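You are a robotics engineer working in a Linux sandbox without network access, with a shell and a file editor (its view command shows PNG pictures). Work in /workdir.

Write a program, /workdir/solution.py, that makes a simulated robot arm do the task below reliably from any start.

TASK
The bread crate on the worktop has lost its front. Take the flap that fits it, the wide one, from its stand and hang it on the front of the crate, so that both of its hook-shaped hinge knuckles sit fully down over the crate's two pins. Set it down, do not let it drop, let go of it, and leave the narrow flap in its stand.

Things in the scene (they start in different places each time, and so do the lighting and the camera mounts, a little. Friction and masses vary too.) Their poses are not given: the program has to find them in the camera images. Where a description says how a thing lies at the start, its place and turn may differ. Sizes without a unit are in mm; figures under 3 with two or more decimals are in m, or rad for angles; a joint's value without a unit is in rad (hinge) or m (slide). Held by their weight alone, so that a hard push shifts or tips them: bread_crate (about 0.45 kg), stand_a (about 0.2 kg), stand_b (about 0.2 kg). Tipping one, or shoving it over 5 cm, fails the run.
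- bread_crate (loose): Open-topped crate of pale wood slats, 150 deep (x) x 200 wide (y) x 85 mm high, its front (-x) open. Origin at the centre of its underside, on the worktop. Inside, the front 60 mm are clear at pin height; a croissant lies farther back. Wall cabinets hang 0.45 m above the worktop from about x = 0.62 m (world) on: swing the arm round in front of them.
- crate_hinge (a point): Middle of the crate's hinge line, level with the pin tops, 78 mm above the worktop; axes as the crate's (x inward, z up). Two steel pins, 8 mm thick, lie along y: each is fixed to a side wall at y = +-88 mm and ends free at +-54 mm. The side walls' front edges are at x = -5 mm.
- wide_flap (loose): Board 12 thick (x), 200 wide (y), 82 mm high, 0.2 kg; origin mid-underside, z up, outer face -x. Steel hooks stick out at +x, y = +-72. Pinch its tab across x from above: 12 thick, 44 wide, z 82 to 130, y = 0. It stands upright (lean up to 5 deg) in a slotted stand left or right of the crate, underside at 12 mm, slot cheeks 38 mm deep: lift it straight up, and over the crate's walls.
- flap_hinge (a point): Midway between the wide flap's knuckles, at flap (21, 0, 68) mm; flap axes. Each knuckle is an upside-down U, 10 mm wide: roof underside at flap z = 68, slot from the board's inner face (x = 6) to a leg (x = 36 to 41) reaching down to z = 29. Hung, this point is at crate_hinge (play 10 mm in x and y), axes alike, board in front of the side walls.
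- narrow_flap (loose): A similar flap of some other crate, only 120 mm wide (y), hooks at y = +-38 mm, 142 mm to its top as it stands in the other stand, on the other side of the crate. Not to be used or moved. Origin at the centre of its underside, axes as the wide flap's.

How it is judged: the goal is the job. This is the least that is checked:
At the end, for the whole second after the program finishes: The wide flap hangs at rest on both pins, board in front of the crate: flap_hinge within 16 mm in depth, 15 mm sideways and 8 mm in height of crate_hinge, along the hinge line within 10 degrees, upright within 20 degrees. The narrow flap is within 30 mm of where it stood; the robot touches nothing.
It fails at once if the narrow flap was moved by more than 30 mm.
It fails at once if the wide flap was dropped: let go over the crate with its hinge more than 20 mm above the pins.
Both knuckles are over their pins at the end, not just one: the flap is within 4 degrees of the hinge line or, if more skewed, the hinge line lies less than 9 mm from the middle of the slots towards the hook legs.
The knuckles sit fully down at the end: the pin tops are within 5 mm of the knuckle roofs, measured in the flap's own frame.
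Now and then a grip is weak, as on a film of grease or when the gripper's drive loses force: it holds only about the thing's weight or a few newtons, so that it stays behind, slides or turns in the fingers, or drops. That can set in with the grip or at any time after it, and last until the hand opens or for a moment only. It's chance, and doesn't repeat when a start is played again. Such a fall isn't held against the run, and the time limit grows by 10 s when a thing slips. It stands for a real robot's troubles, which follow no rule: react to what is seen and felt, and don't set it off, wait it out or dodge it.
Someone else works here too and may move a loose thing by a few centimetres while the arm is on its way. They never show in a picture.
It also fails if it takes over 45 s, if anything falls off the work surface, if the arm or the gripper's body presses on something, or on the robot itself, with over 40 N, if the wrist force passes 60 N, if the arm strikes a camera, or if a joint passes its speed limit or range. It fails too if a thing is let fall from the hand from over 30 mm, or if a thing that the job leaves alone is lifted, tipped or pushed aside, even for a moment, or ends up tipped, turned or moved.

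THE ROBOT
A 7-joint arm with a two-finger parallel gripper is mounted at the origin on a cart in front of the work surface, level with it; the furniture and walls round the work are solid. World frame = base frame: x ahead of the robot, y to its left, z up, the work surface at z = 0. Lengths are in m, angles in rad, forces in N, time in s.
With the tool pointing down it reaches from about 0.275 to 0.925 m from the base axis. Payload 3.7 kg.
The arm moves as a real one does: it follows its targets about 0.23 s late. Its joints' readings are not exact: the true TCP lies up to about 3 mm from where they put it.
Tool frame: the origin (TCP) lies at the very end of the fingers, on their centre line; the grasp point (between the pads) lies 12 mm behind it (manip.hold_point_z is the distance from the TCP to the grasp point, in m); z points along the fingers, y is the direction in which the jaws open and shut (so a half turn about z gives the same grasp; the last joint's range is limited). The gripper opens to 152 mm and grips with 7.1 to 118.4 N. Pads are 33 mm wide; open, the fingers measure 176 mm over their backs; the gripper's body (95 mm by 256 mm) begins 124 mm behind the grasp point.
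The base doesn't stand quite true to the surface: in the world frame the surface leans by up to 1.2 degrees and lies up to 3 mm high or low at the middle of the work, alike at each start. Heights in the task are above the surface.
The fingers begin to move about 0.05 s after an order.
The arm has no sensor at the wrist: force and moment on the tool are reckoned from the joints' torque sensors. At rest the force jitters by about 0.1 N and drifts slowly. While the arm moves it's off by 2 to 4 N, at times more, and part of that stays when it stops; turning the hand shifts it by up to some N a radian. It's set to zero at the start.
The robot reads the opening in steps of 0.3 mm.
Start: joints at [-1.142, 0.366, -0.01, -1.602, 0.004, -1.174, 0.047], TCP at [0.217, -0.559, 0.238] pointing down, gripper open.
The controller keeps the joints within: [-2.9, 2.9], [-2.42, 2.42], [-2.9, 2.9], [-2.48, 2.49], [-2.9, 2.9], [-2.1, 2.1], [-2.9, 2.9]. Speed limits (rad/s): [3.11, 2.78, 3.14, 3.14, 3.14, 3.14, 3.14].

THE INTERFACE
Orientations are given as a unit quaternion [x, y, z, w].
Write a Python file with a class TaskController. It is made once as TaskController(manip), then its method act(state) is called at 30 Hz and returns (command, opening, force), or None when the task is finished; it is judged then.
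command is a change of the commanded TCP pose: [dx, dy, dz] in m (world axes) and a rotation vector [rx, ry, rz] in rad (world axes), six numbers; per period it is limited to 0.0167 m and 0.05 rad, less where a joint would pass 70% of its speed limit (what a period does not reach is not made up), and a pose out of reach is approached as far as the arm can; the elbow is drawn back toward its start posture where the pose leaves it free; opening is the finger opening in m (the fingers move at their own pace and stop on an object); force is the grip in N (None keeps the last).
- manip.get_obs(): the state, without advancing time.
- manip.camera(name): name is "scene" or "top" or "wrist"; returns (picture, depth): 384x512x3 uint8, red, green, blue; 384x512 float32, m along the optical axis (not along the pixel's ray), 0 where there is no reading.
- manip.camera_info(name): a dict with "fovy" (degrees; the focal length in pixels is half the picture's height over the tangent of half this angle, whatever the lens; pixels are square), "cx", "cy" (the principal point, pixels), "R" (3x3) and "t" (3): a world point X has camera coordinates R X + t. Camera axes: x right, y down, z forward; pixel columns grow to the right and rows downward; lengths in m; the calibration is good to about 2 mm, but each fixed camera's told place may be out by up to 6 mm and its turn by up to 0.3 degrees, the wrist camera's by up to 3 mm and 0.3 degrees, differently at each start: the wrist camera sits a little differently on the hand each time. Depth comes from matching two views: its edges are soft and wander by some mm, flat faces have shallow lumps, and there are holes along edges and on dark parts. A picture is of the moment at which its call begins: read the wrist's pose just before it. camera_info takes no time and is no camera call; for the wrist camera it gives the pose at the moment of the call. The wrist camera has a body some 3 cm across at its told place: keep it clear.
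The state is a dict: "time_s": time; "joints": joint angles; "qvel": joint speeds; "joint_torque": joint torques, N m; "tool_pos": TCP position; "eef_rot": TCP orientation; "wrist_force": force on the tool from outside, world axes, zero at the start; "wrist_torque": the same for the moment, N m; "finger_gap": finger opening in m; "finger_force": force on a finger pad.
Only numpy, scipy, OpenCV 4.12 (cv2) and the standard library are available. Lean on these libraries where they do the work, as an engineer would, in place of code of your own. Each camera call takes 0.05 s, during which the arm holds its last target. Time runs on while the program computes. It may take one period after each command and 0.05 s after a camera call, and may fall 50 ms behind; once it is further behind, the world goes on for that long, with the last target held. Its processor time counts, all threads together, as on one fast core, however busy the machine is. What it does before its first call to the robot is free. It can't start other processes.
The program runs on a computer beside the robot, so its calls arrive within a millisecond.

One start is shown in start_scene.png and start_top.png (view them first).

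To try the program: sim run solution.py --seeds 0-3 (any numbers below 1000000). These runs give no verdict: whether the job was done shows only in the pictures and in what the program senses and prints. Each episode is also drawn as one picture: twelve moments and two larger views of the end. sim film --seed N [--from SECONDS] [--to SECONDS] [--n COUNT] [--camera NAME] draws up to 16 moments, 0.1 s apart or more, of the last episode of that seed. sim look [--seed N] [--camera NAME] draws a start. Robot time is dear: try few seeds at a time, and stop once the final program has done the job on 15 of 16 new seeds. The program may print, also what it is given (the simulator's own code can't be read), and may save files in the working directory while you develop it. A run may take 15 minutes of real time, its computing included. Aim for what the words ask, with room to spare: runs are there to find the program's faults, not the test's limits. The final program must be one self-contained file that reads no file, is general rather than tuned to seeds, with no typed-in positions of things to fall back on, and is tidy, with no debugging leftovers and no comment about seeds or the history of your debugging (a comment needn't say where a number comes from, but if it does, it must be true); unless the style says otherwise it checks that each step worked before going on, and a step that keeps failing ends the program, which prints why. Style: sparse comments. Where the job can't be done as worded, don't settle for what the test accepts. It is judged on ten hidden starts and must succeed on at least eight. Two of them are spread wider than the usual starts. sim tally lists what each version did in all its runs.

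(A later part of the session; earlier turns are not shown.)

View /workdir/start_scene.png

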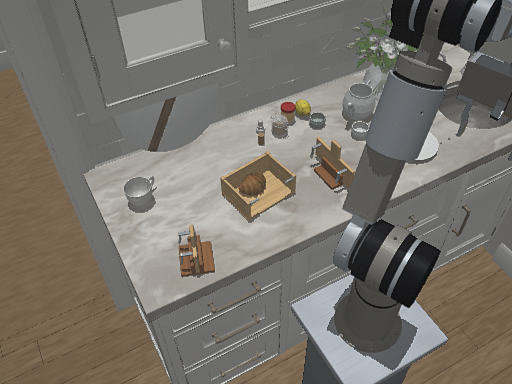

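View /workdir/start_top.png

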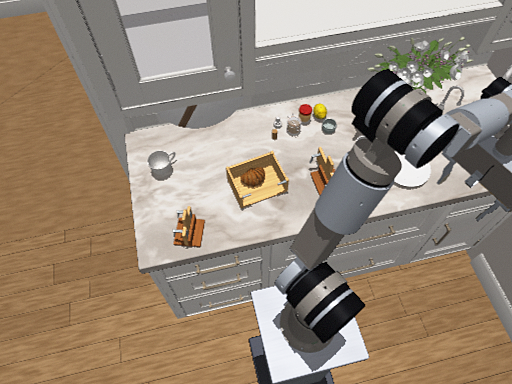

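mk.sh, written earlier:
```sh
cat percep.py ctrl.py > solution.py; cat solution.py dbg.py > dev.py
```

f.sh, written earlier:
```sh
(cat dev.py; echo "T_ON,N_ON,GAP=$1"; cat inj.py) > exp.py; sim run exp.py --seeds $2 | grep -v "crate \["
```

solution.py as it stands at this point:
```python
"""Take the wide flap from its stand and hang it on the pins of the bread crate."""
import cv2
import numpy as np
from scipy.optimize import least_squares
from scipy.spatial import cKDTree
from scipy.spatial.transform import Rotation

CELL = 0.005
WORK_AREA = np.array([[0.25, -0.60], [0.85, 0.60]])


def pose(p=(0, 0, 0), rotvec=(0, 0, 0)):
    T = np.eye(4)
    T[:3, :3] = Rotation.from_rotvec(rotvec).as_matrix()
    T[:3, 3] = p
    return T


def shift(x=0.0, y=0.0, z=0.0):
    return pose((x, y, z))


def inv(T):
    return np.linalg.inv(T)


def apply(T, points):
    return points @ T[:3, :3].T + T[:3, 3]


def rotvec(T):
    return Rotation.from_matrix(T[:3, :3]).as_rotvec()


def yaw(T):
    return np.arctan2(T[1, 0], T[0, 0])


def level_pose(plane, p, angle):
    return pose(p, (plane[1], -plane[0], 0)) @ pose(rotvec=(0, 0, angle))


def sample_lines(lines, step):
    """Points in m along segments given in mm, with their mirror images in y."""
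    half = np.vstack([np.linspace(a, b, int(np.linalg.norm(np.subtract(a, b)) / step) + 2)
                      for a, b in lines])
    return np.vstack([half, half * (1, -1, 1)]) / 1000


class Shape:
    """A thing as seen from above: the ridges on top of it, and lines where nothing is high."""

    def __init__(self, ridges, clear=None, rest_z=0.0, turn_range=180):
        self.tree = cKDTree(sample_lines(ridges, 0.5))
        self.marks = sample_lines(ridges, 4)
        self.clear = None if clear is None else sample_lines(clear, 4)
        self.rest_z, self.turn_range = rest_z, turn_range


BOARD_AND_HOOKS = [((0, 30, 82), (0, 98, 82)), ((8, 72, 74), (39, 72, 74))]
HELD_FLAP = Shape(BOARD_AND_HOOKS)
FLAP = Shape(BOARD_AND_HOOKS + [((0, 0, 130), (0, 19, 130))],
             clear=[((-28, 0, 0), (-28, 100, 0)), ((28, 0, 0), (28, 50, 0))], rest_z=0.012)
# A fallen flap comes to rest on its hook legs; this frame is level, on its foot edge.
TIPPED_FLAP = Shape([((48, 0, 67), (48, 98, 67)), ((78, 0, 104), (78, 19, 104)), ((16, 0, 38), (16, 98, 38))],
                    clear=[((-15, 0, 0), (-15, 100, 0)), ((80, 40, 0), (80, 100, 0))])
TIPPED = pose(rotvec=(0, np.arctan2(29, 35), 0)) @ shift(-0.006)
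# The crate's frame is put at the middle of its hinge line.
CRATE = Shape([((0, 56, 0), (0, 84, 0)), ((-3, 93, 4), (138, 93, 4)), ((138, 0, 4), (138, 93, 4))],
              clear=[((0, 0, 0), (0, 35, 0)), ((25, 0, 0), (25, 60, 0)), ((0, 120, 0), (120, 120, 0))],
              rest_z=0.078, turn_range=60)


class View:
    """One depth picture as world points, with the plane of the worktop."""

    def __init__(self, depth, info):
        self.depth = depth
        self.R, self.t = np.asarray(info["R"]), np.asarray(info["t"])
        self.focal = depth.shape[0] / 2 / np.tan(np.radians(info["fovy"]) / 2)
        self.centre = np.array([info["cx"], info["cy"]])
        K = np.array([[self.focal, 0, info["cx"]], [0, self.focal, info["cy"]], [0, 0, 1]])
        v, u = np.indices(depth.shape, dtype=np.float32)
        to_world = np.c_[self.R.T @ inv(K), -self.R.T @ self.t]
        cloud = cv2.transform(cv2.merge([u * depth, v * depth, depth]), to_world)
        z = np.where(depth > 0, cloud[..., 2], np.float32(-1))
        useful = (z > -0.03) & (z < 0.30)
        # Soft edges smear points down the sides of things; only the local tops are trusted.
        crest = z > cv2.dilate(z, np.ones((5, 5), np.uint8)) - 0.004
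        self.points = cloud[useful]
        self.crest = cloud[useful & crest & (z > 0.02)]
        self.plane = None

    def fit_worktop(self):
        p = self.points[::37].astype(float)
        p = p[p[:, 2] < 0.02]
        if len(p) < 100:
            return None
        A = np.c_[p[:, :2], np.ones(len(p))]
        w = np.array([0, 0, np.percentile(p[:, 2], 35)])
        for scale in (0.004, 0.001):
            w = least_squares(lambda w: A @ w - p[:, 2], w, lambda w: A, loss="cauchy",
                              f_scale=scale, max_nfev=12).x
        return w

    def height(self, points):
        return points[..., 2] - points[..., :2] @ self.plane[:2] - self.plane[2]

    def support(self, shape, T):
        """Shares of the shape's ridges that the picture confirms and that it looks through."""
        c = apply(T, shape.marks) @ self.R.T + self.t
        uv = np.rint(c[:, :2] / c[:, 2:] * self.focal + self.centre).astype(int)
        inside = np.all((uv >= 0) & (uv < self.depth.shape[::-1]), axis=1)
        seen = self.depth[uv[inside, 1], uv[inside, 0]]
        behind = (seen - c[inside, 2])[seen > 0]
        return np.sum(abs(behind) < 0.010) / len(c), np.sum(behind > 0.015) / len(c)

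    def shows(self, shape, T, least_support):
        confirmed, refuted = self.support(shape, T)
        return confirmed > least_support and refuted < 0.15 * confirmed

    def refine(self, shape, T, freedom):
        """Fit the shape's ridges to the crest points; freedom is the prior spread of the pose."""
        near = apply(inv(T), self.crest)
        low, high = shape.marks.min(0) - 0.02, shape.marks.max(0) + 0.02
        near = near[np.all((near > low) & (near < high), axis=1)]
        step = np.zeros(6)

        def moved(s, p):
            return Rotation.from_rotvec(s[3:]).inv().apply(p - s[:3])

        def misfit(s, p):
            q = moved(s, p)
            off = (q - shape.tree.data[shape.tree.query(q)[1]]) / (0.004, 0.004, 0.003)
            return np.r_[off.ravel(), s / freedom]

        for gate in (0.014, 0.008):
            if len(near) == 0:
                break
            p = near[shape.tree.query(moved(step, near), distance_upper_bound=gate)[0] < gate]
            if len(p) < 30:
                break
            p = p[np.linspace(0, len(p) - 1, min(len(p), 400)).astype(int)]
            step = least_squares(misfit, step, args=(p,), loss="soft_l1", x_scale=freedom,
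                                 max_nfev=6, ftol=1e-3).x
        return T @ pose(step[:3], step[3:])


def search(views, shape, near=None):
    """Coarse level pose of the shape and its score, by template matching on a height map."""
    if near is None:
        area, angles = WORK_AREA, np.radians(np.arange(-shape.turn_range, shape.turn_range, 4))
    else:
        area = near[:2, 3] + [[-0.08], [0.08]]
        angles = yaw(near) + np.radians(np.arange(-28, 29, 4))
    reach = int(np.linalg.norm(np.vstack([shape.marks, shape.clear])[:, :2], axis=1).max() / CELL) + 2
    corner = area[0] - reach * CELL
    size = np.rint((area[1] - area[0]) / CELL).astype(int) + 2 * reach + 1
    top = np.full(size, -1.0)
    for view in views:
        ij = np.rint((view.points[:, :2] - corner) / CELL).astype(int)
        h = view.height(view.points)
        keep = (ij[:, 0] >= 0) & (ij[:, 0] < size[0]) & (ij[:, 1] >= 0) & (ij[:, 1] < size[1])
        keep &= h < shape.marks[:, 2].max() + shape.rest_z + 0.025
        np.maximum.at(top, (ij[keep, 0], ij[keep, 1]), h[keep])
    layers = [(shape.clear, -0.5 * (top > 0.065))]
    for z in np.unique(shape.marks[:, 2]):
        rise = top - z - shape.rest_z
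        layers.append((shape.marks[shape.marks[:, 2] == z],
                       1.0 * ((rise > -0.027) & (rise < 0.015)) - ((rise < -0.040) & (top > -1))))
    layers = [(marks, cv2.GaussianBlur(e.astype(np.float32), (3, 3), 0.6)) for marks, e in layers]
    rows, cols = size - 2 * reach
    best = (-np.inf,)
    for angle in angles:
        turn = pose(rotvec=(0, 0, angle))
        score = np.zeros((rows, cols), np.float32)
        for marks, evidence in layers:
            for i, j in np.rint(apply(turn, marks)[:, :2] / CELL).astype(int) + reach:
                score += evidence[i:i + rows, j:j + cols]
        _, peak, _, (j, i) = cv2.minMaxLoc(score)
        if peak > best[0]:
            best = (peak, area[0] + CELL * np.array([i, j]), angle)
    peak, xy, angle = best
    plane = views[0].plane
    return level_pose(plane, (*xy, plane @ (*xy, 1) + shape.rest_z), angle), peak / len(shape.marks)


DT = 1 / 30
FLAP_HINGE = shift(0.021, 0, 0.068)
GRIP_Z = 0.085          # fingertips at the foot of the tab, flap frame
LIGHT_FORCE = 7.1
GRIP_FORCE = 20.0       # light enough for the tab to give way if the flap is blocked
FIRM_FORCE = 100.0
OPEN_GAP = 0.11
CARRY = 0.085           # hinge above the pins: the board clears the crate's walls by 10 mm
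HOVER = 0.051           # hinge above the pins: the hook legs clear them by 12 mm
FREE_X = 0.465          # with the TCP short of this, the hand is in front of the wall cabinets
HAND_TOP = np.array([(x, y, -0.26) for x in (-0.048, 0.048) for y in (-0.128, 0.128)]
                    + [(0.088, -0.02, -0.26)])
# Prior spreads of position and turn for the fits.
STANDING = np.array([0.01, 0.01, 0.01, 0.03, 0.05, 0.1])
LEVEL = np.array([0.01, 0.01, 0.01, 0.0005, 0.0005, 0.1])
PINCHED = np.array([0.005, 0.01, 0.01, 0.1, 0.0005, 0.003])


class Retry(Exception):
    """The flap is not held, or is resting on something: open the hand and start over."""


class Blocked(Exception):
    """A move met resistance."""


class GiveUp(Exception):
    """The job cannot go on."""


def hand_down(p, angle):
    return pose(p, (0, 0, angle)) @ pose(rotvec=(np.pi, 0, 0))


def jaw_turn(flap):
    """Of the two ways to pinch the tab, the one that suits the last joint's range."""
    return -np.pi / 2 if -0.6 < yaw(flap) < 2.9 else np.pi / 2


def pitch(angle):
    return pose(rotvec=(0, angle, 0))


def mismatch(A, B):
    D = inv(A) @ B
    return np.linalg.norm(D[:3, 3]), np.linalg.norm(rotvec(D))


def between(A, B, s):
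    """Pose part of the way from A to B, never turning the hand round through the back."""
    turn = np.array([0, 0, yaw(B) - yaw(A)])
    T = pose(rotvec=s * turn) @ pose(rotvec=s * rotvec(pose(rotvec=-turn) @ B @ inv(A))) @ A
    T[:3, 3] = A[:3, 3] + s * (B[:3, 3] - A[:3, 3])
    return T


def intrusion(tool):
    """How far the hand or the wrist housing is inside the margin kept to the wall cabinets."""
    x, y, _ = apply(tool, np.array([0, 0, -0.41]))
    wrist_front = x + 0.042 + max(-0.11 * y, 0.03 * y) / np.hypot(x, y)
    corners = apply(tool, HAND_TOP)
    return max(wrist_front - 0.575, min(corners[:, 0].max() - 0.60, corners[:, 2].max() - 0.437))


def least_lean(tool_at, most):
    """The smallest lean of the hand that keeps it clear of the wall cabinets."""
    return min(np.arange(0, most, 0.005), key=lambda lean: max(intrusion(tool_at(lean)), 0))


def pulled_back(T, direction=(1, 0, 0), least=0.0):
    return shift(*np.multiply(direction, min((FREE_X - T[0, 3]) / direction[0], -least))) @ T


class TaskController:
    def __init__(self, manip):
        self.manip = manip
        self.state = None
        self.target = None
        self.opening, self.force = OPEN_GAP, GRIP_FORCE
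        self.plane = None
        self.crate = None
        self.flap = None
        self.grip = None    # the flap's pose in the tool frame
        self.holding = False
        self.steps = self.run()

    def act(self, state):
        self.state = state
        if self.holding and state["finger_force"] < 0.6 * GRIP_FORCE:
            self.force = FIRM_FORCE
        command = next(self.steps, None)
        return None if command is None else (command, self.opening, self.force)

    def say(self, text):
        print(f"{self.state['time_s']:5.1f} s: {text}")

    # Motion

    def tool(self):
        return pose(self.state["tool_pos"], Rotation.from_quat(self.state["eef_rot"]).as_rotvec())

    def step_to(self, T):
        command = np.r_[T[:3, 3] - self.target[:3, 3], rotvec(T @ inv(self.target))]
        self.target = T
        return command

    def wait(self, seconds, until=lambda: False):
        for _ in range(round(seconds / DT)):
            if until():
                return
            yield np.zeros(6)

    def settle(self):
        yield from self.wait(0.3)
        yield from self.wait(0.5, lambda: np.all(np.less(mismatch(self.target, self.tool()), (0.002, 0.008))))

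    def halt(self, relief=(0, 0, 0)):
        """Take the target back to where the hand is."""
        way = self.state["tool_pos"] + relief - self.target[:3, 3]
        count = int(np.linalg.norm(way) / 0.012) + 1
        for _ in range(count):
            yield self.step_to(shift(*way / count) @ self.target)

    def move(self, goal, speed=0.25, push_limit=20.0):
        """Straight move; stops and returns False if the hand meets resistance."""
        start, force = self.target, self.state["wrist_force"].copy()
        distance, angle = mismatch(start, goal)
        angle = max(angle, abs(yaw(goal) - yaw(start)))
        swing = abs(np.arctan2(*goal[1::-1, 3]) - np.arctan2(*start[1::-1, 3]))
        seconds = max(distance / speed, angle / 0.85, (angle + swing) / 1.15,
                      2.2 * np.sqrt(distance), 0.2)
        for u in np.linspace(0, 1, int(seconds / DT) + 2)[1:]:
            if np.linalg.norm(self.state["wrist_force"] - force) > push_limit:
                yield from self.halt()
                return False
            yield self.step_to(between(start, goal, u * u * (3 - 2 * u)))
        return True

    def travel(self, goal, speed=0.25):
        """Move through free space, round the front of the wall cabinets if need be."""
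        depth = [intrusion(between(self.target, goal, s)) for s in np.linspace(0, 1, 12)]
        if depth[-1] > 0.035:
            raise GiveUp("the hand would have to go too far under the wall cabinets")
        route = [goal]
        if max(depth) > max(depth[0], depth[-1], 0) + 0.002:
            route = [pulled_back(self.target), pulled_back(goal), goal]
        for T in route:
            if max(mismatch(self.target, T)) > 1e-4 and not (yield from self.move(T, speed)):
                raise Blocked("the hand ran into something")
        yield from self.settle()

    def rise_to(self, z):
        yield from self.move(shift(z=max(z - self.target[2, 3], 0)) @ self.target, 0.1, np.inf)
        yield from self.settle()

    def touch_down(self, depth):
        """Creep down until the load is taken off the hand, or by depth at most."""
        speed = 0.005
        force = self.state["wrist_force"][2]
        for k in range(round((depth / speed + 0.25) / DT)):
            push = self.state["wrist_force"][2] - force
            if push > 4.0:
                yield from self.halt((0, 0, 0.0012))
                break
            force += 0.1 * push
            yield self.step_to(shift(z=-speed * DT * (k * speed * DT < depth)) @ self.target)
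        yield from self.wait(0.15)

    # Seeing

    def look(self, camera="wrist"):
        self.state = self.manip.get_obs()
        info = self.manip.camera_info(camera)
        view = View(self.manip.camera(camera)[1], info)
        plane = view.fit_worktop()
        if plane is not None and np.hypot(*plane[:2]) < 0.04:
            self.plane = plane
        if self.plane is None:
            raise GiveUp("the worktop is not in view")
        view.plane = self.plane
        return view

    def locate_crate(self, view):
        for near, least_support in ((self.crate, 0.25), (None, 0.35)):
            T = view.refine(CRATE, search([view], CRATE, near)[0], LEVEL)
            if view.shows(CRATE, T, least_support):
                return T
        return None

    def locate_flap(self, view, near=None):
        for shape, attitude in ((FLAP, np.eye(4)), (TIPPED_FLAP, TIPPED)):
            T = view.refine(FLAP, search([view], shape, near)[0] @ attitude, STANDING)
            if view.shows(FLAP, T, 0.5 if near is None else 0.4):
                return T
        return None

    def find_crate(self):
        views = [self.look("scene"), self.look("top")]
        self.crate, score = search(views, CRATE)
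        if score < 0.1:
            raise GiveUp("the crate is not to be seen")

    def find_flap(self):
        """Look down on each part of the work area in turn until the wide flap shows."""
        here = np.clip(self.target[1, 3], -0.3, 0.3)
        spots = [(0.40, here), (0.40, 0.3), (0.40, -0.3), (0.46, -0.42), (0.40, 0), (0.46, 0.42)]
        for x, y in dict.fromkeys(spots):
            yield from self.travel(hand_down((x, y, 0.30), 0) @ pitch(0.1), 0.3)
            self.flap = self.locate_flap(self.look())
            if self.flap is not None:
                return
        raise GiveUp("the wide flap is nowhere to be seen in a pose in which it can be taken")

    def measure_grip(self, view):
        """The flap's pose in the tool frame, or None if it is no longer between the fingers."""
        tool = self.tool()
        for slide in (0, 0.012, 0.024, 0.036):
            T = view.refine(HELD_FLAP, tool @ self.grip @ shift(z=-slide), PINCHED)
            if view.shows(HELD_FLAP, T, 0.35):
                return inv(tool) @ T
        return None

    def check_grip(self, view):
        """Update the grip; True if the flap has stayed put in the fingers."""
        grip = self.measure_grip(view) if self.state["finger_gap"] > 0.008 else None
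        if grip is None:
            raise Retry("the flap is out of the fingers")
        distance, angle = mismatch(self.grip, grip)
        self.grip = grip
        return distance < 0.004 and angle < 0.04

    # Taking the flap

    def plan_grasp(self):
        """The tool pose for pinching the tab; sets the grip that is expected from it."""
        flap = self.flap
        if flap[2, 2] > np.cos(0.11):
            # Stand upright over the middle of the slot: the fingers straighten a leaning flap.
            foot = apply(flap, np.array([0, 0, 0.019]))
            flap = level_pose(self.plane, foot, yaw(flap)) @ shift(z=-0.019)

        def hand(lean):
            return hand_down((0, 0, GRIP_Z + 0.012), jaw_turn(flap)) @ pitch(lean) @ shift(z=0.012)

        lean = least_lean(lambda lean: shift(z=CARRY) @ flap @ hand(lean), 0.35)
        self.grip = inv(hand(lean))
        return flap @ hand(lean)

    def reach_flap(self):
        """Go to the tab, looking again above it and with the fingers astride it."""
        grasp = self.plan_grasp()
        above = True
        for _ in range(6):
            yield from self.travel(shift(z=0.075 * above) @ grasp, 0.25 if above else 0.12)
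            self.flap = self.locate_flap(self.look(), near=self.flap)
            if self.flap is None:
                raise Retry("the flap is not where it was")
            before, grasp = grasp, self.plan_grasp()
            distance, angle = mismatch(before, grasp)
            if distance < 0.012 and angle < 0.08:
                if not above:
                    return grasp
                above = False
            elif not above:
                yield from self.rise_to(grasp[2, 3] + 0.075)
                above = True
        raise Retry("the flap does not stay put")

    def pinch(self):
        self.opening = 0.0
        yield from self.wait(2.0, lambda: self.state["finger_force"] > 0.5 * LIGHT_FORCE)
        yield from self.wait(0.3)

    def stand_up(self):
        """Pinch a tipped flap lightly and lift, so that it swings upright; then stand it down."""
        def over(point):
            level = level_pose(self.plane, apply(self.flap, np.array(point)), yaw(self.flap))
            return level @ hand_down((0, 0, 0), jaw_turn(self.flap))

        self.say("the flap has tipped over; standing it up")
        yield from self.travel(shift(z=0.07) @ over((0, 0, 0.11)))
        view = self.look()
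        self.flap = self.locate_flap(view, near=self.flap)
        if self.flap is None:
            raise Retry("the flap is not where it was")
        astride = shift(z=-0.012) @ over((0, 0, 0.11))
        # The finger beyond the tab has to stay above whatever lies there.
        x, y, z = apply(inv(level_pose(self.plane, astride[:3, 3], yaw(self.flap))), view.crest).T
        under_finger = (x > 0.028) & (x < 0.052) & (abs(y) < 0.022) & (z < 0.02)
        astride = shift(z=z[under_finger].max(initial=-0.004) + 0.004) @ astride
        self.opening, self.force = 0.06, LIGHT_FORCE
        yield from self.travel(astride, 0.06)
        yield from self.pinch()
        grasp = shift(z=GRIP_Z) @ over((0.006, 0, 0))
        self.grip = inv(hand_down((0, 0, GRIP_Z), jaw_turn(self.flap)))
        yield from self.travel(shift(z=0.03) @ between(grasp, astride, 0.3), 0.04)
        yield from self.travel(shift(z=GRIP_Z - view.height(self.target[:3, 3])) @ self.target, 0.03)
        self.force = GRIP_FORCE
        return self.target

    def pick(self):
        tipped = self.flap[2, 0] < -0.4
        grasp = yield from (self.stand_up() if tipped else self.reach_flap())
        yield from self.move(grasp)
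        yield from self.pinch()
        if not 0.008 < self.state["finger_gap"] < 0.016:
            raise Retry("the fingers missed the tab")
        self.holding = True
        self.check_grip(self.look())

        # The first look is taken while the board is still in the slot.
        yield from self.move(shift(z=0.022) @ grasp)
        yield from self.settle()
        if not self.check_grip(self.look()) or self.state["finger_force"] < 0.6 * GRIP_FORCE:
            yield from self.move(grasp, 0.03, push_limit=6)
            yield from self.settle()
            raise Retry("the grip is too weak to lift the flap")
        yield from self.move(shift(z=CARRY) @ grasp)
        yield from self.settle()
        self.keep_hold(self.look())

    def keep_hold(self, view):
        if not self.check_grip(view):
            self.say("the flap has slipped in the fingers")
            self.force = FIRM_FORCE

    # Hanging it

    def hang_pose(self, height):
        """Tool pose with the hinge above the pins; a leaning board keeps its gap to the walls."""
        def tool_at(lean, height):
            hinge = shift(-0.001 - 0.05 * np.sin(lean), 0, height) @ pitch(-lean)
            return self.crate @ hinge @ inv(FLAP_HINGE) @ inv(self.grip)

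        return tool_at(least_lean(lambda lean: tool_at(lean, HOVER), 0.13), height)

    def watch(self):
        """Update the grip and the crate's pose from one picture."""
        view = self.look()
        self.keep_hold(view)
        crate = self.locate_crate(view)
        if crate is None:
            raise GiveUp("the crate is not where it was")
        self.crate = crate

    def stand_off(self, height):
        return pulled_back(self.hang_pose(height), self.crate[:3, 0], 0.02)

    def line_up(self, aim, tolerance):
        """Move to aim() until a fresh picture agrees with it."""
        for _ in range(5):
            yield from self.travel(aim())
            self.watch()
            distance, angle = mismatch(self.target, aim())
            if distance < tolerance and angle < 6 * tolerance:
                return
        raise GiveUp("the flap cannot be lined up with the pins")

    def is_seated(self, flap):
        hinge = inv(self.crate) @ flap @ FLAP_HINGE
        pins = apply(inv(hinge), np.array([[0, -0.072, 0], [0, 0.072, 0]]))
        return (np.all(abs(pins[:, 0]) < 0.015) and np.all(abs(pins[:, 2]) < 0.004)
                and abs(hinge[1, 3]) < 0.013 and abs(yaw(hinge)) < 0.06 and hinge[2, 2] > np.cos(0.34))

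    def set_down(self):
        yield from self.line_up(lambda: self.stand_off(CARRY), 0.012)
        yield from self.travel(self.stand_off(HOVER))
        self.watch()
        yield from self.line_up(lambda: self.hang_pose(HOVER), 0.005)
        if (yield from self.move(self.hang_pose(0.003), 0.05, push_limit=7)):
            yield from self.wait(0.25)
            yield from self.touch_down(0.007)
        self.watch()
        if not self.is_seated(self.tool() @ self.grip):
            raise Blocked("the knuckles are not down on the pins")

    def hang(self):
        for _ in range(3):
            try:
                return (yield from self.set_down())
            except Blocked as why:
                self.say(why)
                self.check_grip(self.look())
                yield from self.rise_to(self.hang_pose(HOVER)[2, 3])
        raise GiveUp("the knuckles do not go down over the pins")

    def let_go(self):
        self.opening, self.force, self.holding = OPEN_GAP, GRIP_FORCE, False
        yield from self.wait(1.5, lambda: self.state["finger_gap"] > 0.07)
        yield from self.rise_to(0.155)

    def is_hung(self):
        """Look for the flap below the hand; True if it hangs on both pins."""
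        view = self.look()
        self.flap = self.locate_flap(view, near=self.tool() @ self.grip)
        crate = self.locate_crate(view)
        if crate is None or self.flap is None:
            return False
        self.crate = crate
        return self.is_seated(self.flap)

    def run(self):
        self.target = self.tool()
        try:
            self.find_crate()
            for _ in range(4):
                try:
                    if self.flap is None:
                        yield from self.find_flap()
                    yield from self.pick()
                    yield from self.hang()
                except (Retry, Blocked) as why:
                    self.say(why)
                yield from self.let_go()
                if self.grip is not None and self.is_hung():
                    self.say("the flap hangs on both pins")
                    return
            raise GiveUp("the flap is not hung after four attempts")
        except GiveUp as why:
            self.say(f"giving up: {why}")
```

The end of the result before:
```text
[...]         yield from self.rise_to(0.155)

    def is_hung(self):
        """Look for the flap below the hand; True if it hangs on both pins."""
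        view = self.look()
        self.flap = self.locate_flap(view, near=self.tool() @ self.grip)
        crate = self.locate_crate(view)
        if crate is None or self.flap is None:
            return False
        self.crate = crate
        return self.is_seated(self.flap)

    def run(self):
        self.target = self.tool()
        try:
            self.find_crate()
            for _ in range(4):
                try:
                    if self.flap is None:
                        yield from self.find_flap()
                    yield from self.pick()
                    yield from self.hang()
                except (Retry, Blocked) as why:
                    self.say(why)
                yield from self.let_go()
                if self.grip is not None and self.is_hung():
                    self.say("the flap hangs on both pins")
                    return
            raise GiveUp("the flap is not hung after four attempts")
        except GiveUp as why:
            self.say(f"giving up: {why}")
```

```bash
cd /workdir; python3 - <<'E'
def rep(a,b):
    global s
    assert a in s,a
    s=s.replace(a,b)
def sec(a,b,new):
    global s
    i=s.index(a);j=s.index(b,i) if b else len(s)
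    s=s[:i]+new+s[j:]
s=open('ctrl.py').read()
sec("def pulled_back","class TaskController",'''def pulled_back(T):
    return shift(min(FREE_X - T[0, 3], 0)) @ T


''')
sec("    def stand_off","    def line_up",'''    def stand_off(self, height):
        """In front of the crate and the cabinets, off to the side away from the narrow flap."""
        T = self.hang_pose(height)
        back = max((T[0, 3] - FREE_X) / self.crate[0, 0], 0.02)
        aside = self.side * min(back - 0.02, 0.07)
        return shift(*self.crate[:3, :3] @ (-back, aside, 0)) @ T

''')
rep("        self.holding = False\n        self.steps","        self.side = None    # of the crate, on which the wide flap stood\n        self.holding = False\n        self.steps")
rep('''            if self.flap is not None:
                return
        raise GiveUp("the wide''','''            if self.flap is not None:
                self.side = self.side or np.sign((inv(self.crate) @ self.flap)[1, 3])
                return
        raise GiveUp("the wide''')
rep('''    def set_down(self):
''','''    def set_down(self):
        sag = self.hang_pose(CARRY)[2, 3] - self.target[2, 3]
        if sag > 0.005:
            yield from self.travel(pulled_back(shift(z=sag) @ self.target))
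''')
rep('''                yield from self.rise_to(self.hang_pose(HOVER)[2, 3])
''','''                yield from self.rise_to(self.hang_pose(HOVER)[2, 3])
                yield from self.move(shift(*-0.02 * self.crate[:3, 0]) @ self.target)
''')
sec("    def measure_grip","        distance, angle = mismatch(self.grip, grip)",'''    def measure_grip(self, view):
        """The flap's pose in the tool frame, allowing for it to have slid or turned."""
        tool, pivot = self.tool(), shift(z=GRIP_Z + 0.012)
        for turn, slide in product((0, 0.2, -0.2, 0.4, -0.4), (0, 0.012, 0.024, 0.036)):
            guess = tool @ self.grip @ pivot @ pose((0, 0, -slide), (turn, 0, 0)) @ inv(pivot)
            T = view.refine(HELD_FLAP, guess, PINCHED)
            if view.shows(HELD_FLAP, T, 0.35):
                return inv(tool) @ T
        return None

    def check_grip(self, view):
        """Update the grip; True if the flap has stayed put in the fingers."""
        grip = self.measure_grip(view) if self.state["finger_gap"] > 0.008 else None
        if grip is None:
            if self.state["finger_gap"] > 0.008 and self.state["finger_force"] > 0.6 * GRIP_FORCE:
                yield from self.wait(0.3)
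                grip = self.measure_grip(self.look())
            raise Retry("the flap is out of the fingers")
''')
sec("        grip = self.measure_grip(view) if","        distance, angle = mismatch(self.grip, grip)",'''        grip = None
        for _ in range(3):
            if self.state["finger_gap"] < 0.008:
                raise Retry("the flap is out of the fingers")
            grip = self.measure_grip(view)
            if grip is not None:
                break
            view = self.look()
        else:
            raise GiveUp("the fingers hold something that does not look like the flap")
''')
rep("        grip = None\n        for _ in range(3):","        for _ in range(3):")
rep('''        self.force = GRIP_FORCE
        return self.target''','''        yield from self.halt((0, 0, 0.001))
        self.force = GRIP_FORCE
        return self.target''')
rep('''        yield from self.wait(0.5, lambda: np.all(np.less(mismatch(self.target, self.tool()), (0.002, 0.008))))
''','''        yield from self.wait(0.5, lambda: matches(self.target, self.tool(), 0.002, 0.008))
''')
rep('''def between(''','''def matches(A, B, distance, angle):
    return bool(np.all(np.less(mismatch(A, B), (distance, angle))))


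def between(''')
rep('''        distance, angle = mismatch(self.grip, grip)
        self.grip = grip
        return distance < 0.004 and angle < 0.04
''','''        before, self.grip = self.grip, grip
        return matches(before, grip, 0.004, 0.04)
''')
rep('''            distance, angle = mismatch(before, grasp)
            if distance < 0.012 and angle < 0.08:
''','''            if matches(before, grasp, 0.012, 0.08):
''')
rep('''            distance, angle = mismatch(self.target, aim())
            if distance < tolerance and angle < 6 * tolerance:
''','''            if matches(self.target, aim(), tolerance, 6 * tolerance):
''')
rep("# The first look is taken while the board is still in the slot.","# Check the grip while the board is still in the slot.")
rep("HAND_TOP = np","# Upper corners of the gripper's body and the camera, tool frame.\nHAND_TOP = np")
open('ctrl.py','w').write(s)
s=open('percep.py').read()
rep("import cv2\n","from itertools import product\n\nimport cv2\n")
rep("from scipy.optimize","from numpy.linalg import inv\nfrom scipy.optimize")
rep("def inv(T):\n    return np.linalg.inv(T)\n\n\n","")
rep("# A fallen flap comes to rest on its hook legs; this frame is level, on its foot edge.","# A flap tipped forward onto its hook legs, in a level frame on its foot edge.")
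rep("""((78, 0, 104), (78, 19, 104)), ((16,""","""((78, 0, 104), (78, 19, 104)),
                     ((16,""")
rep("""    reach = int(np.linalg.norm(np.vstack([shape.marks, shape.clear])[:, :2], axis=1).max() / CELL) + 2
""","""    outline = np.vstack([shape.marks, shape.clear])[:, :2]
    reach = int(np.linalg.norm(outline, axis=1).max() / CELL) + 2
""")
open('percep.py','w').write(s)
E
sh mk.sh; python3 -c "import solution"; sed -n '/def check_grip/,/# Taking/p' solution.py
```

```text
    def check_grip(self, view):
        """Update the grip; True if the flap has stayed put in the fingers."""
        for _ in range(3):
            if self.state["finger_gap"] < 0.008:
                raise Retry("the flap is out of the fingers")
            grip = self.measure_grip(view)
            if grip is not None:
                break
            view = self.look()
        else:
            raise GiveUp("the fingers hold something that does not look like the flap")
        before, self.grip = self.grip, grip
        return matches(before, grip, 0.004, 0.04)

    # Taking the flap
```

```bash
cd /workdir; python3 - <<'E'
s=open('ctrl.py').read()
a=s.index("        for _ in range(3):\n            if self.state[\"finger_gap\"] < 0.008");b=s.index("            view = self.look()\n        else:")
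s=s[:a]+'''        for _ in range(3):
            closed = self.state["finger_gap"] < 0.008
            grip = None if closed else self.measure_grip(view)
            if grip is not None:
                break
            if closed or self.state["finger_force"] < 0.2:
                raise Retry("the flap is out of the fingers")
'''+s[b:]
open('ctrl.py','w').write(s)
E
sh mk.sh; sim run solution.py --seeds 1000-1007
```

```text
seed 1000: ran (16.87 s, 0.08 s of it while the program computed)
  peaks (forces smoothed over 0.04 s; joint_speed as a share of its limit): {'wrist_N': 9.18, 'joint_speed': 0.58}
  printed:
     15.5 s: the flap hangs on both pins
seed 1001: ran (17.1 s, 0.08 s of it while the program computed)
  peaks (forces smoothed over 0.04 s; joint_speed as a share of its limit): {'wrist_N': 10.22, 'joint_speed': 0.56}
  printed:
     15.8 s: the flap hangs on both pins
seed 1002: ran (18.65 s, 0.28 s of it while the program computed)
  peaks (forces smoothed over 0.04 s; joint_speed as a share of its limit): {'wrist_N': 9.71, 'joint_speed': 0.37}
  printed:
     17.3 s: the flap hangs on both pins
seed 1003: ran (23.79 s, 0.19 s of it while the program computed)
  peaks (forces smoothed over 0.04 s; joint_speed as a share of its limit): {'wrist_N': 14.53, 'joint_speed': 0.43}
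  printed:
      7.4 s: the grip is too weak to lift the flap
     22.4 s: the flap hangs on both pins
seed 1004: ran (20.23 s, 0.27 s of it while the program computed)
  peaks (forces smoothed over 0.04 s; joint_speed as a share of its limit): {'wrist_N': 14.42, 'joint_speed': 0.37}
  printed:
     18.9 s: the flap hangs on both pins
seed 1005: ran (26.57 s, 0.38 s of it while the program computed)
  peaks (forces smoothed over 0.04 s; joint_speed as a share of its limit): {'wrist_N': 10.78, 'joint_speed': 0.36}
  printed:
     10.8 s: the grip is too weak to lift the flap
     25.2 s: the flap hangs on both pins
seed 1006: ran (17.91 s, 0.09 s of it while the program computed)
  peaks (forces smoothed over 0.04 s; joint_speed as a share of its limit): {'wrist_N': 10.12, 'joint_speed': 0.55}
  printed:
     16.6 s: the flap hangs on both pins
seed 1007: ran (19.85 s, 0.32 s of it while the program computed)
  peaks (forces smoothed over 0.04 s; joint_speed as a share of its limit): {'wrist_N': 16.41, 'joint_speed': 0.36}
  printed:
     18.5 s: the flap hangs on both pins
seed 1000 drawn, picture: /workdir/pics/film_50_1000.png
seed 1001 drawn, picture: /workdir/pics/film_50_1001.png
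seed 1002 drawn, picture: /workdir/pics/film_50_1002.png
seed 1003 drawn, picture: /workdir/pics/film_50_1003.png
seed 1004 drawn, picture: /workdir/pics/film_50_1004.png
seed 1005 drawn, picture: /workdir/pics/film_50_1005.png
seed 1006 drawn, picture: /workdir/pics/film_50_1006.png
seed 1007 drawn, picture: /workdir/pics/film_50_1007.png
8 run
```

```bash
cd /workdir; sim run solution.py --seeds 1008-1015; python3 -c "
import cv2,glob,numpy as np
for n,r in (('m',range(1000,1008)),('m2',range(1008,1016))):
    im=[cv2.resize(cv2.imread(glob.glob(f'pics/film_*_{s}.png')[0])[675:],None,fx=.8,fy=.8) for s in r]
    cv2.imwrite(n+'.png',np.vstack([np.hstack(im[i:i+2]) for i in range(0,8,2)]))"
```

View /workdir/m.png

View /workdir/m2.png

```text
seed 1008: ran (18.48 s, 0.28 s of it while the program computed)
  peaks (forces smoothed over 0.04 s; joint_speed as a share of its limit): {'wrist_N': 10.67, 'joint_speed': 0.36}
  printed:
     17.1 s: the flap hangs on both pins
seed 1009: ran (20.0 s, 0.3 s of it while the program computed)
  peaks (forces smoothed over 0.04 s; joint_speed as a share of its limit): {'wrist_N': 9.81, 'joint_speed': 0.36}
  printed:
     18.6 s: the flap hangs on both pins
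seed 1010: ran (19.03 s, 0.3 s of it while the program computed)
  peaks (forces smoothed over 0.04 s; joint_speed as a share of its limit): {'wrist_N': 11.28, 'joint_speed': 0.36}
  printed:
     17.7 s: the flap hangs on both pins
seed 1011: ran (20.68 s, 0.27 s of it while the program computed)
  peaks (forces smoothed over 0.04 s; joint_speed as a share of its limit): {'wrist_N': 16.37, 'joint_speed': 0.36}
  printed:
     19.3 s: the flap hangs on both pins
seed 1012: ran (19.25 s, 0.28 s of it while the program computed)
  peaks (forces smoothed over 0.04 s; joint_speed as a share of its limit): {'wrist_N': 12.45, 'joint_speed': 0.36}
  printed:
     17.9 s: the flap hangs on both pins
seed 1013: ran (16.72 s, 0.07 s of it while the program computed)
  peaks (forces smoothed over 0.04 s; joint_speed as a share of its limit): {'wrist_N': 11.4, 'joint_speed': 0.55}
  printed:
     15.4 s: the flap hangs on both pins
seed 1014: ran (19.47 s, 0.31 s of it while the program computed)
  peaks (forces smoothed over 0.04 s; joint_speed as a share of its limit): {'wrist_N': 11.14, 'joint_speed': 0.36}
  printed:
     18.1 s: the flap hangs on both pins
seed 1015: ran (17.6 s, 0.07 s of it while the program computed)
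  peaks (forces smoothed over 0.04 s; joint_speed as a share of its limit): {'wrist_N': 13.08, 'joint_speed': 0.65}
  printed:
     10.5 s: the flap has slipped in the fingers
     16.2 s: the flap hangs on both pins
seed 1008 drawn, picture: /workdir/pics/film_58_1008.png
seed 1009 drawn, picture: /workdir/pics/film_58_1009.png
seed 1010 drawn, picture: /workdir/pics/film_58_1010.png
seed 1011 drawn, picture: /workdir/pics/film_58_1011.png
seed 1012 drawn, picture: /workdir/pics/film_58_1012.png
seed 1013 drawn, picture: /workdir/pics/film_58_1013.png
seed 1014 drawn, picture: /workdir/pics/film_58_1014.png
seed 1015 drawn, picture: /workdir/pics/film_58_1015.png
8 run
```

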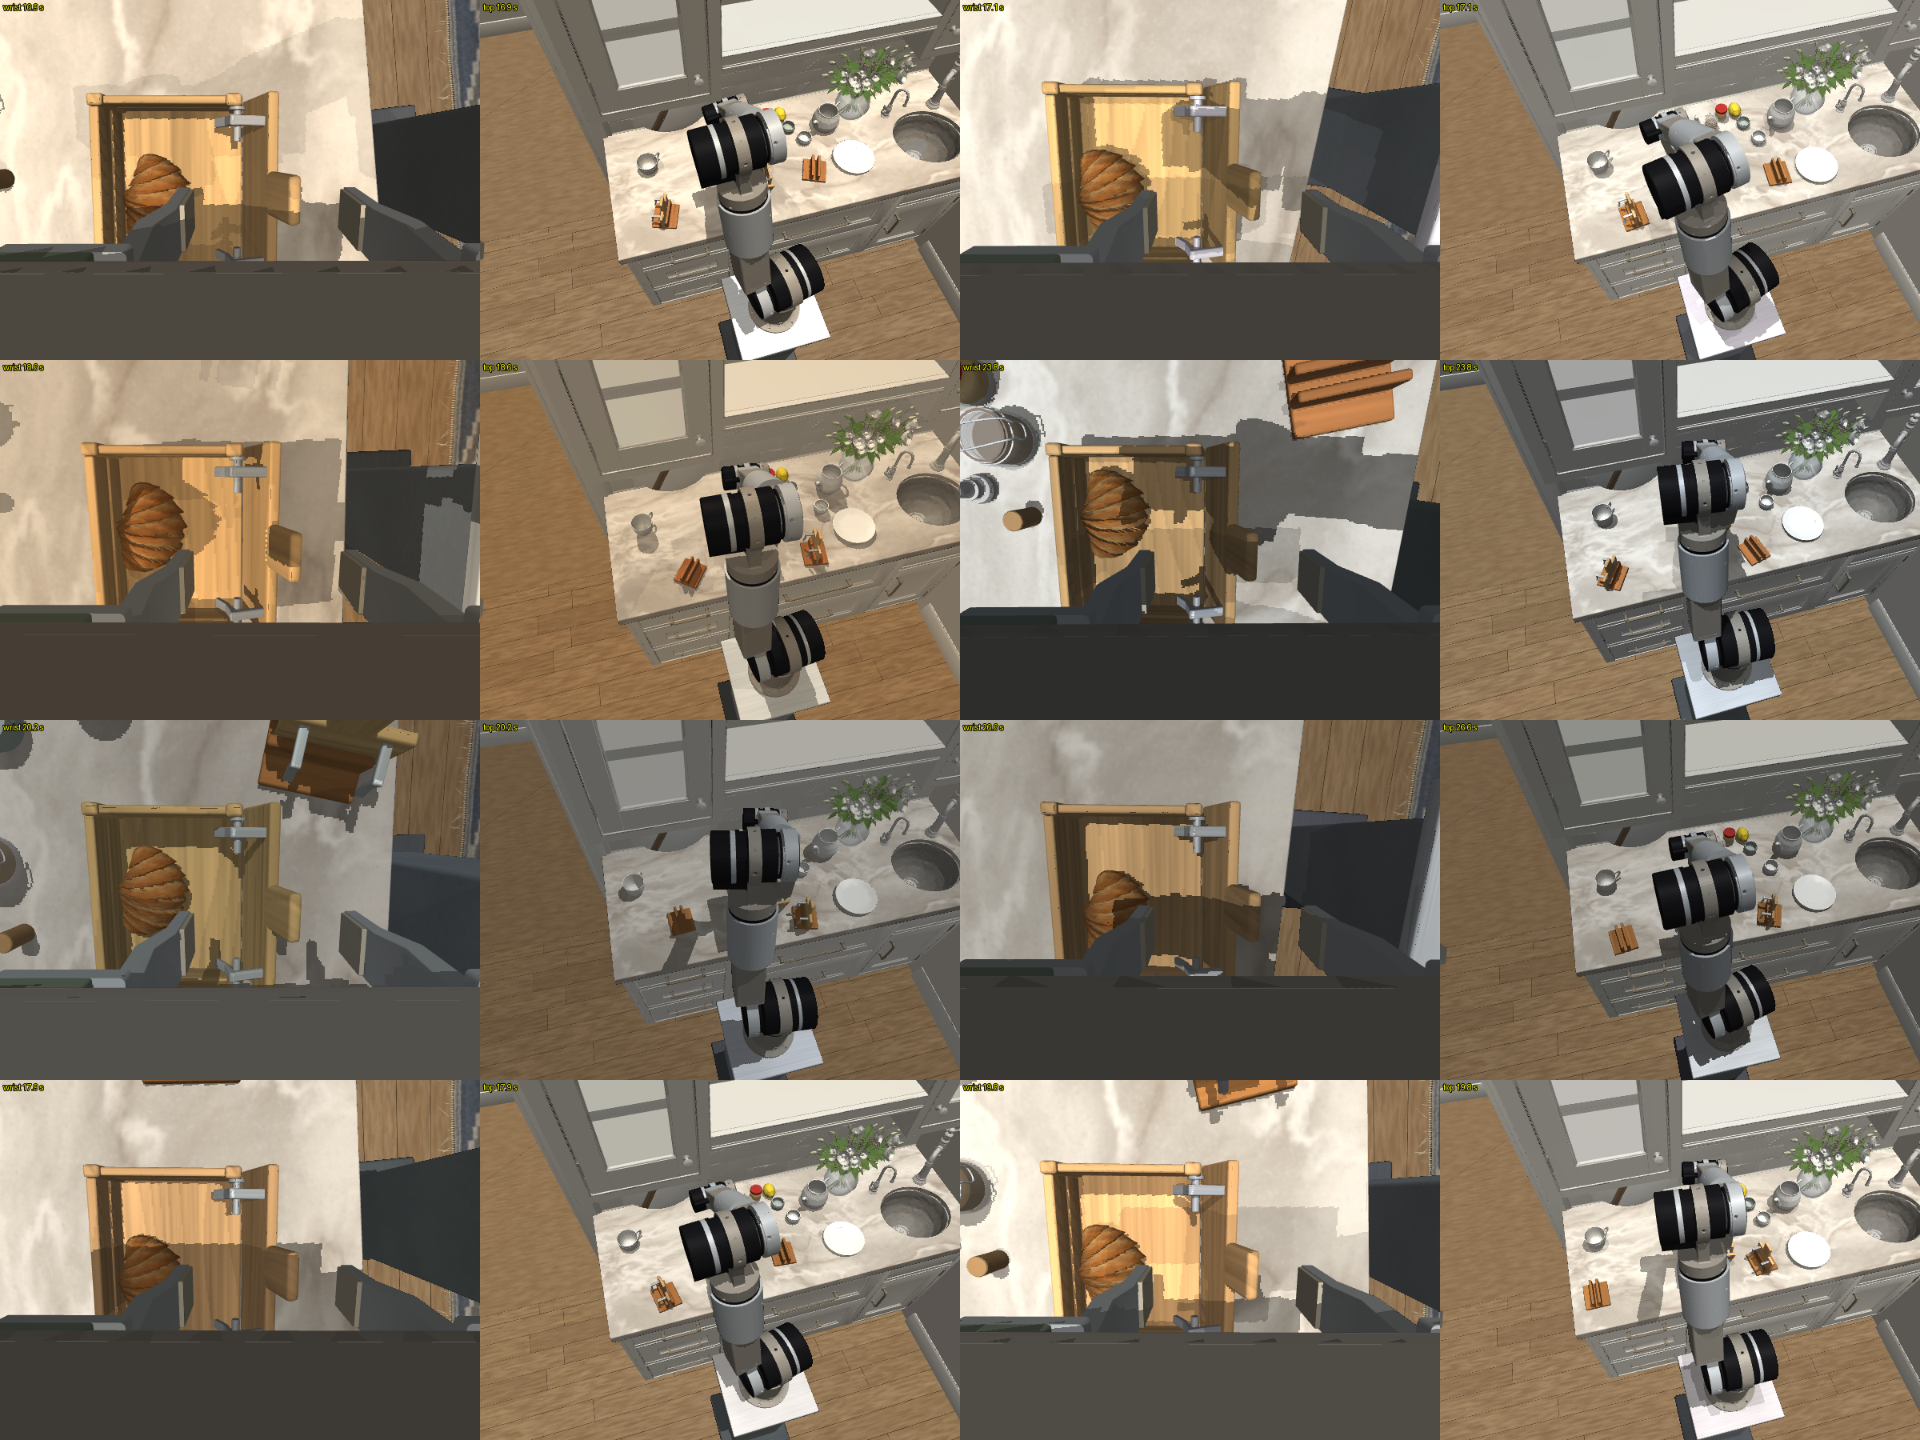

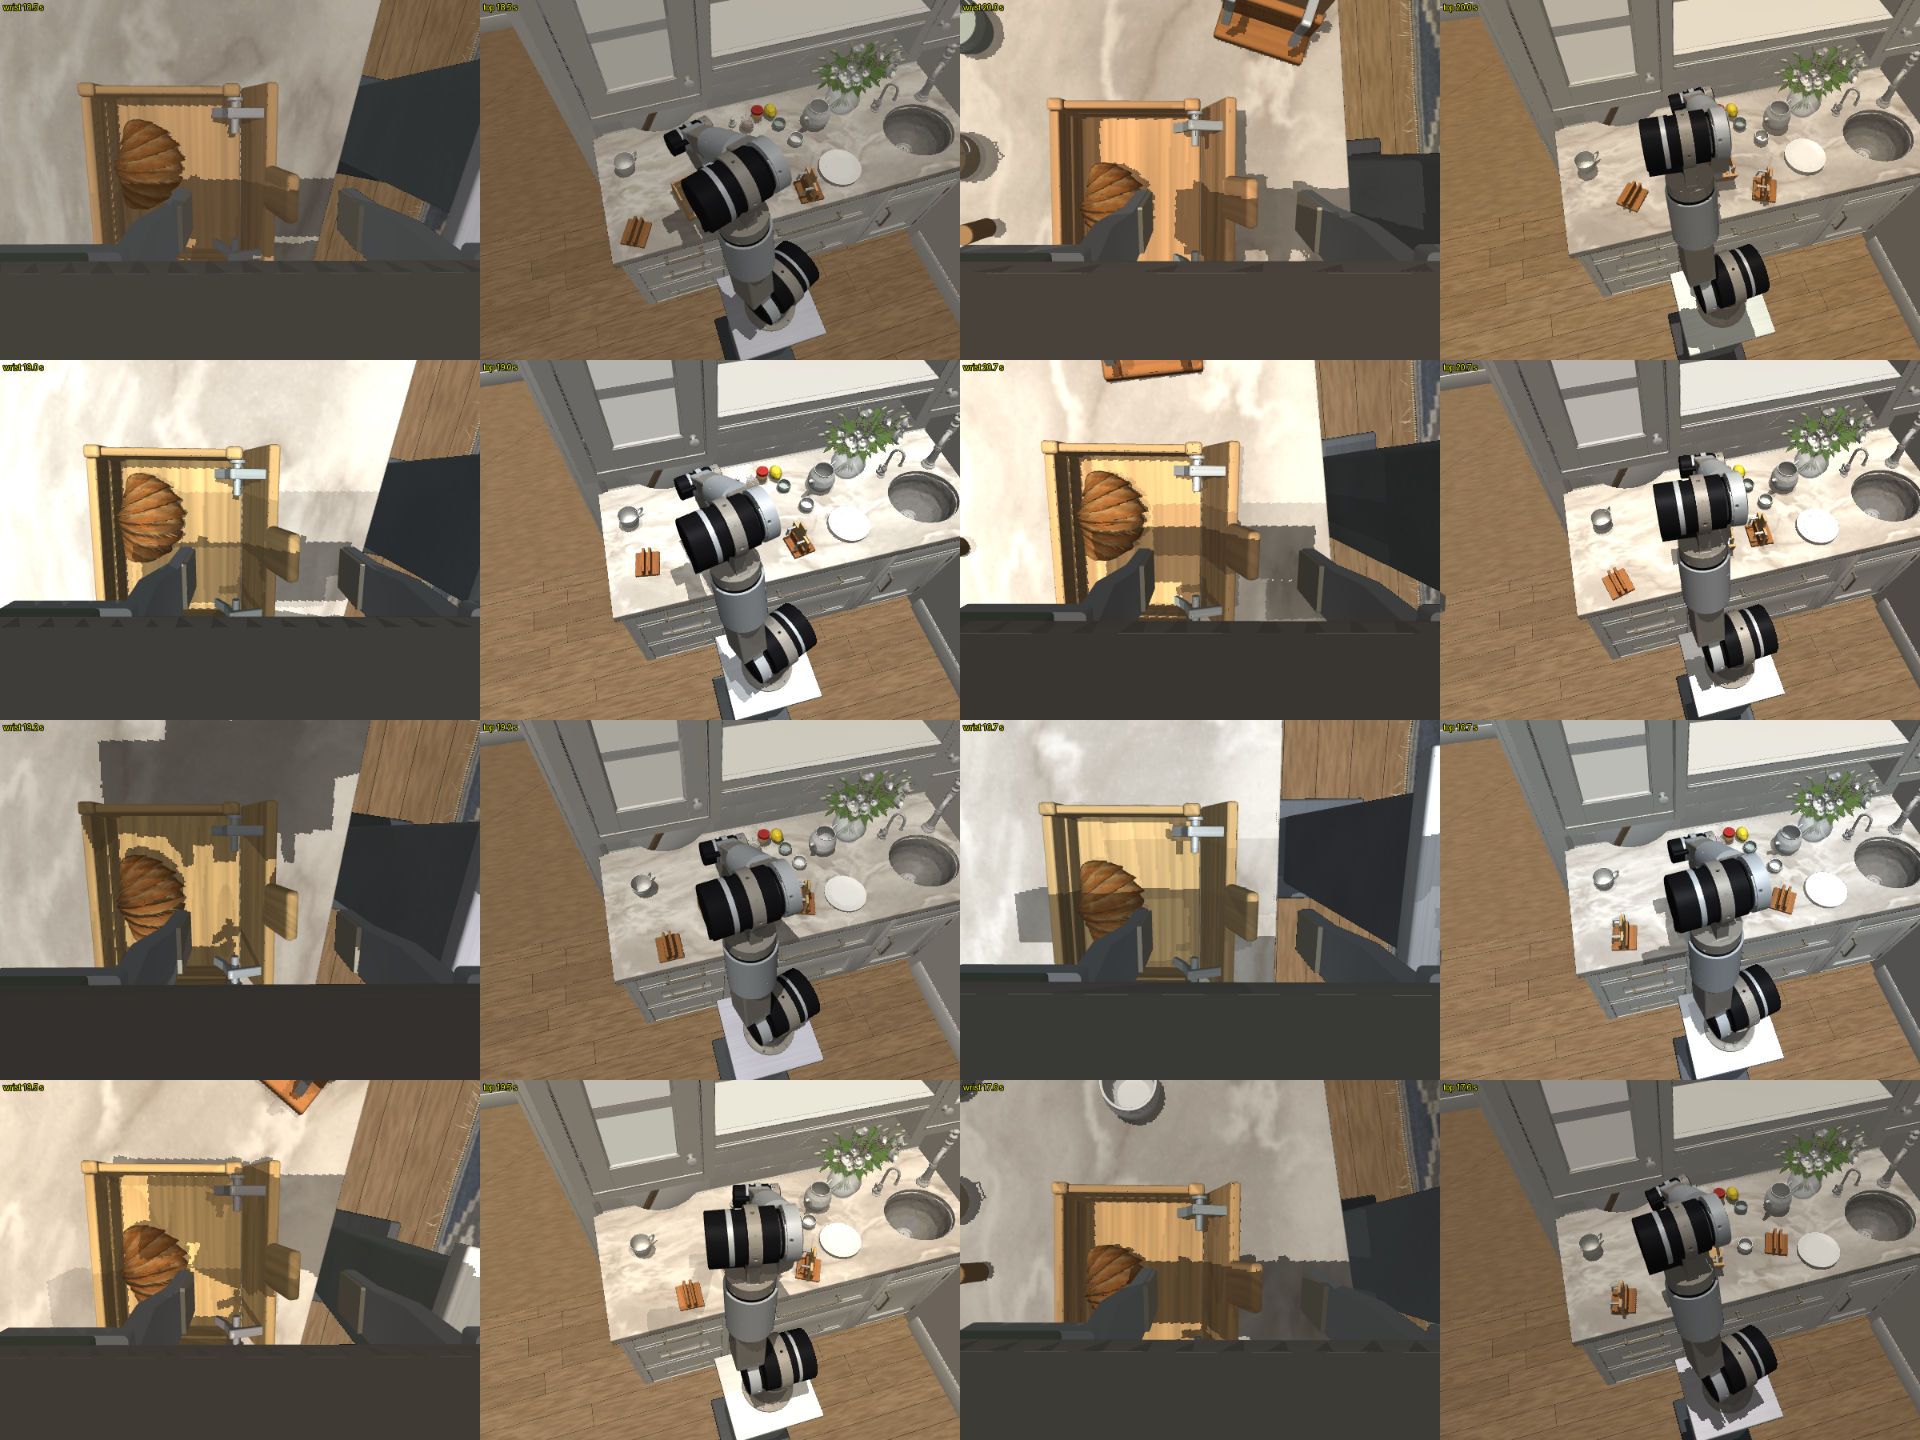

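```bash
cd /workdir; sim tally | tail -22; mkdir -p dev_files; mv percep.py ctrl.py dbg.py dev.py exp.py inj.py probe*.py t1.py t2.py u.py v.py lg.py mk.sh f.sh o.txt m.png m2.png d dev_files/; ls; grep -nE "open\(|pickle|seed" solution.py; wc -l solution.py
```

```text
versions 1-6: 24 runs
version 7, dev.py: 8 runs, on seeds 30-37; peak wrist force 46 N, highest fall 28 mm, largest shift of a thing to be left alone 4 mm
version 8, exp.py: 1 runs, on seeds 37; peak wrist force 10 N, highest fall 0 mm, largest shift of a thing to be left alone 5 mm
version 9, exp.py: 1 runs, on seeds 33; peak wrist force 10 N, highest fall 8 mm, largest shift of a thing to be left alone 0 mm
version 10, exp.py: 1 runs, on seeds 31; peak wrist force 9 N, highest fall 11 mm, largest shift of a thing to be left alone 2 mm
version 11, exp.py: 1 runs, on seeds 31; peak wrist force 25 N, highest fall 13 mm, largest shift of a thing to be left alone 1 mm
version 12, exp.py: 1 runs, on seeds 22; peak wrist force 3 N, highest fall 59 mm, largest shift of a thing to be left alone 2 mm
version 13, exp.py: 1 runs, on seeds 35; peak wrist force 5 N, highest fall 23 mm, largest shift of a thing to be left alone 0 mm
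version 14, exp.py: 1 runs, on seeds 31; peak wrist force 30 N, highest fall 24 mm, largest shift of a thing to be left alone 9 mm
version 15, exp.py: 1 runs, on seeds 32; peak wrist force 19 N, highest fall 54 mm, largest shift of a thing to be left alone 0 mm
version 16, exp.py: 1 runs, on seeds 36; peak wrist force 32 N, highest fall 68 mm, largest shift of a thing to be left alone 6 mm
version 17, exp.py: 1 runs, on seeds 40; peak wrist force 8 N, highest fall 0 mm, largest shift of a thing to be left alone 2 mm
version 18, solution.py as it stands: 16 runs, on seeds 1000-1015; peak wrist force 16 N, highest fall 0 mm, largest shift of a thing to be left alone 4 mm
dev_files
pics
solution.py
start_scene.png
start_top.png
629 solution.py
```

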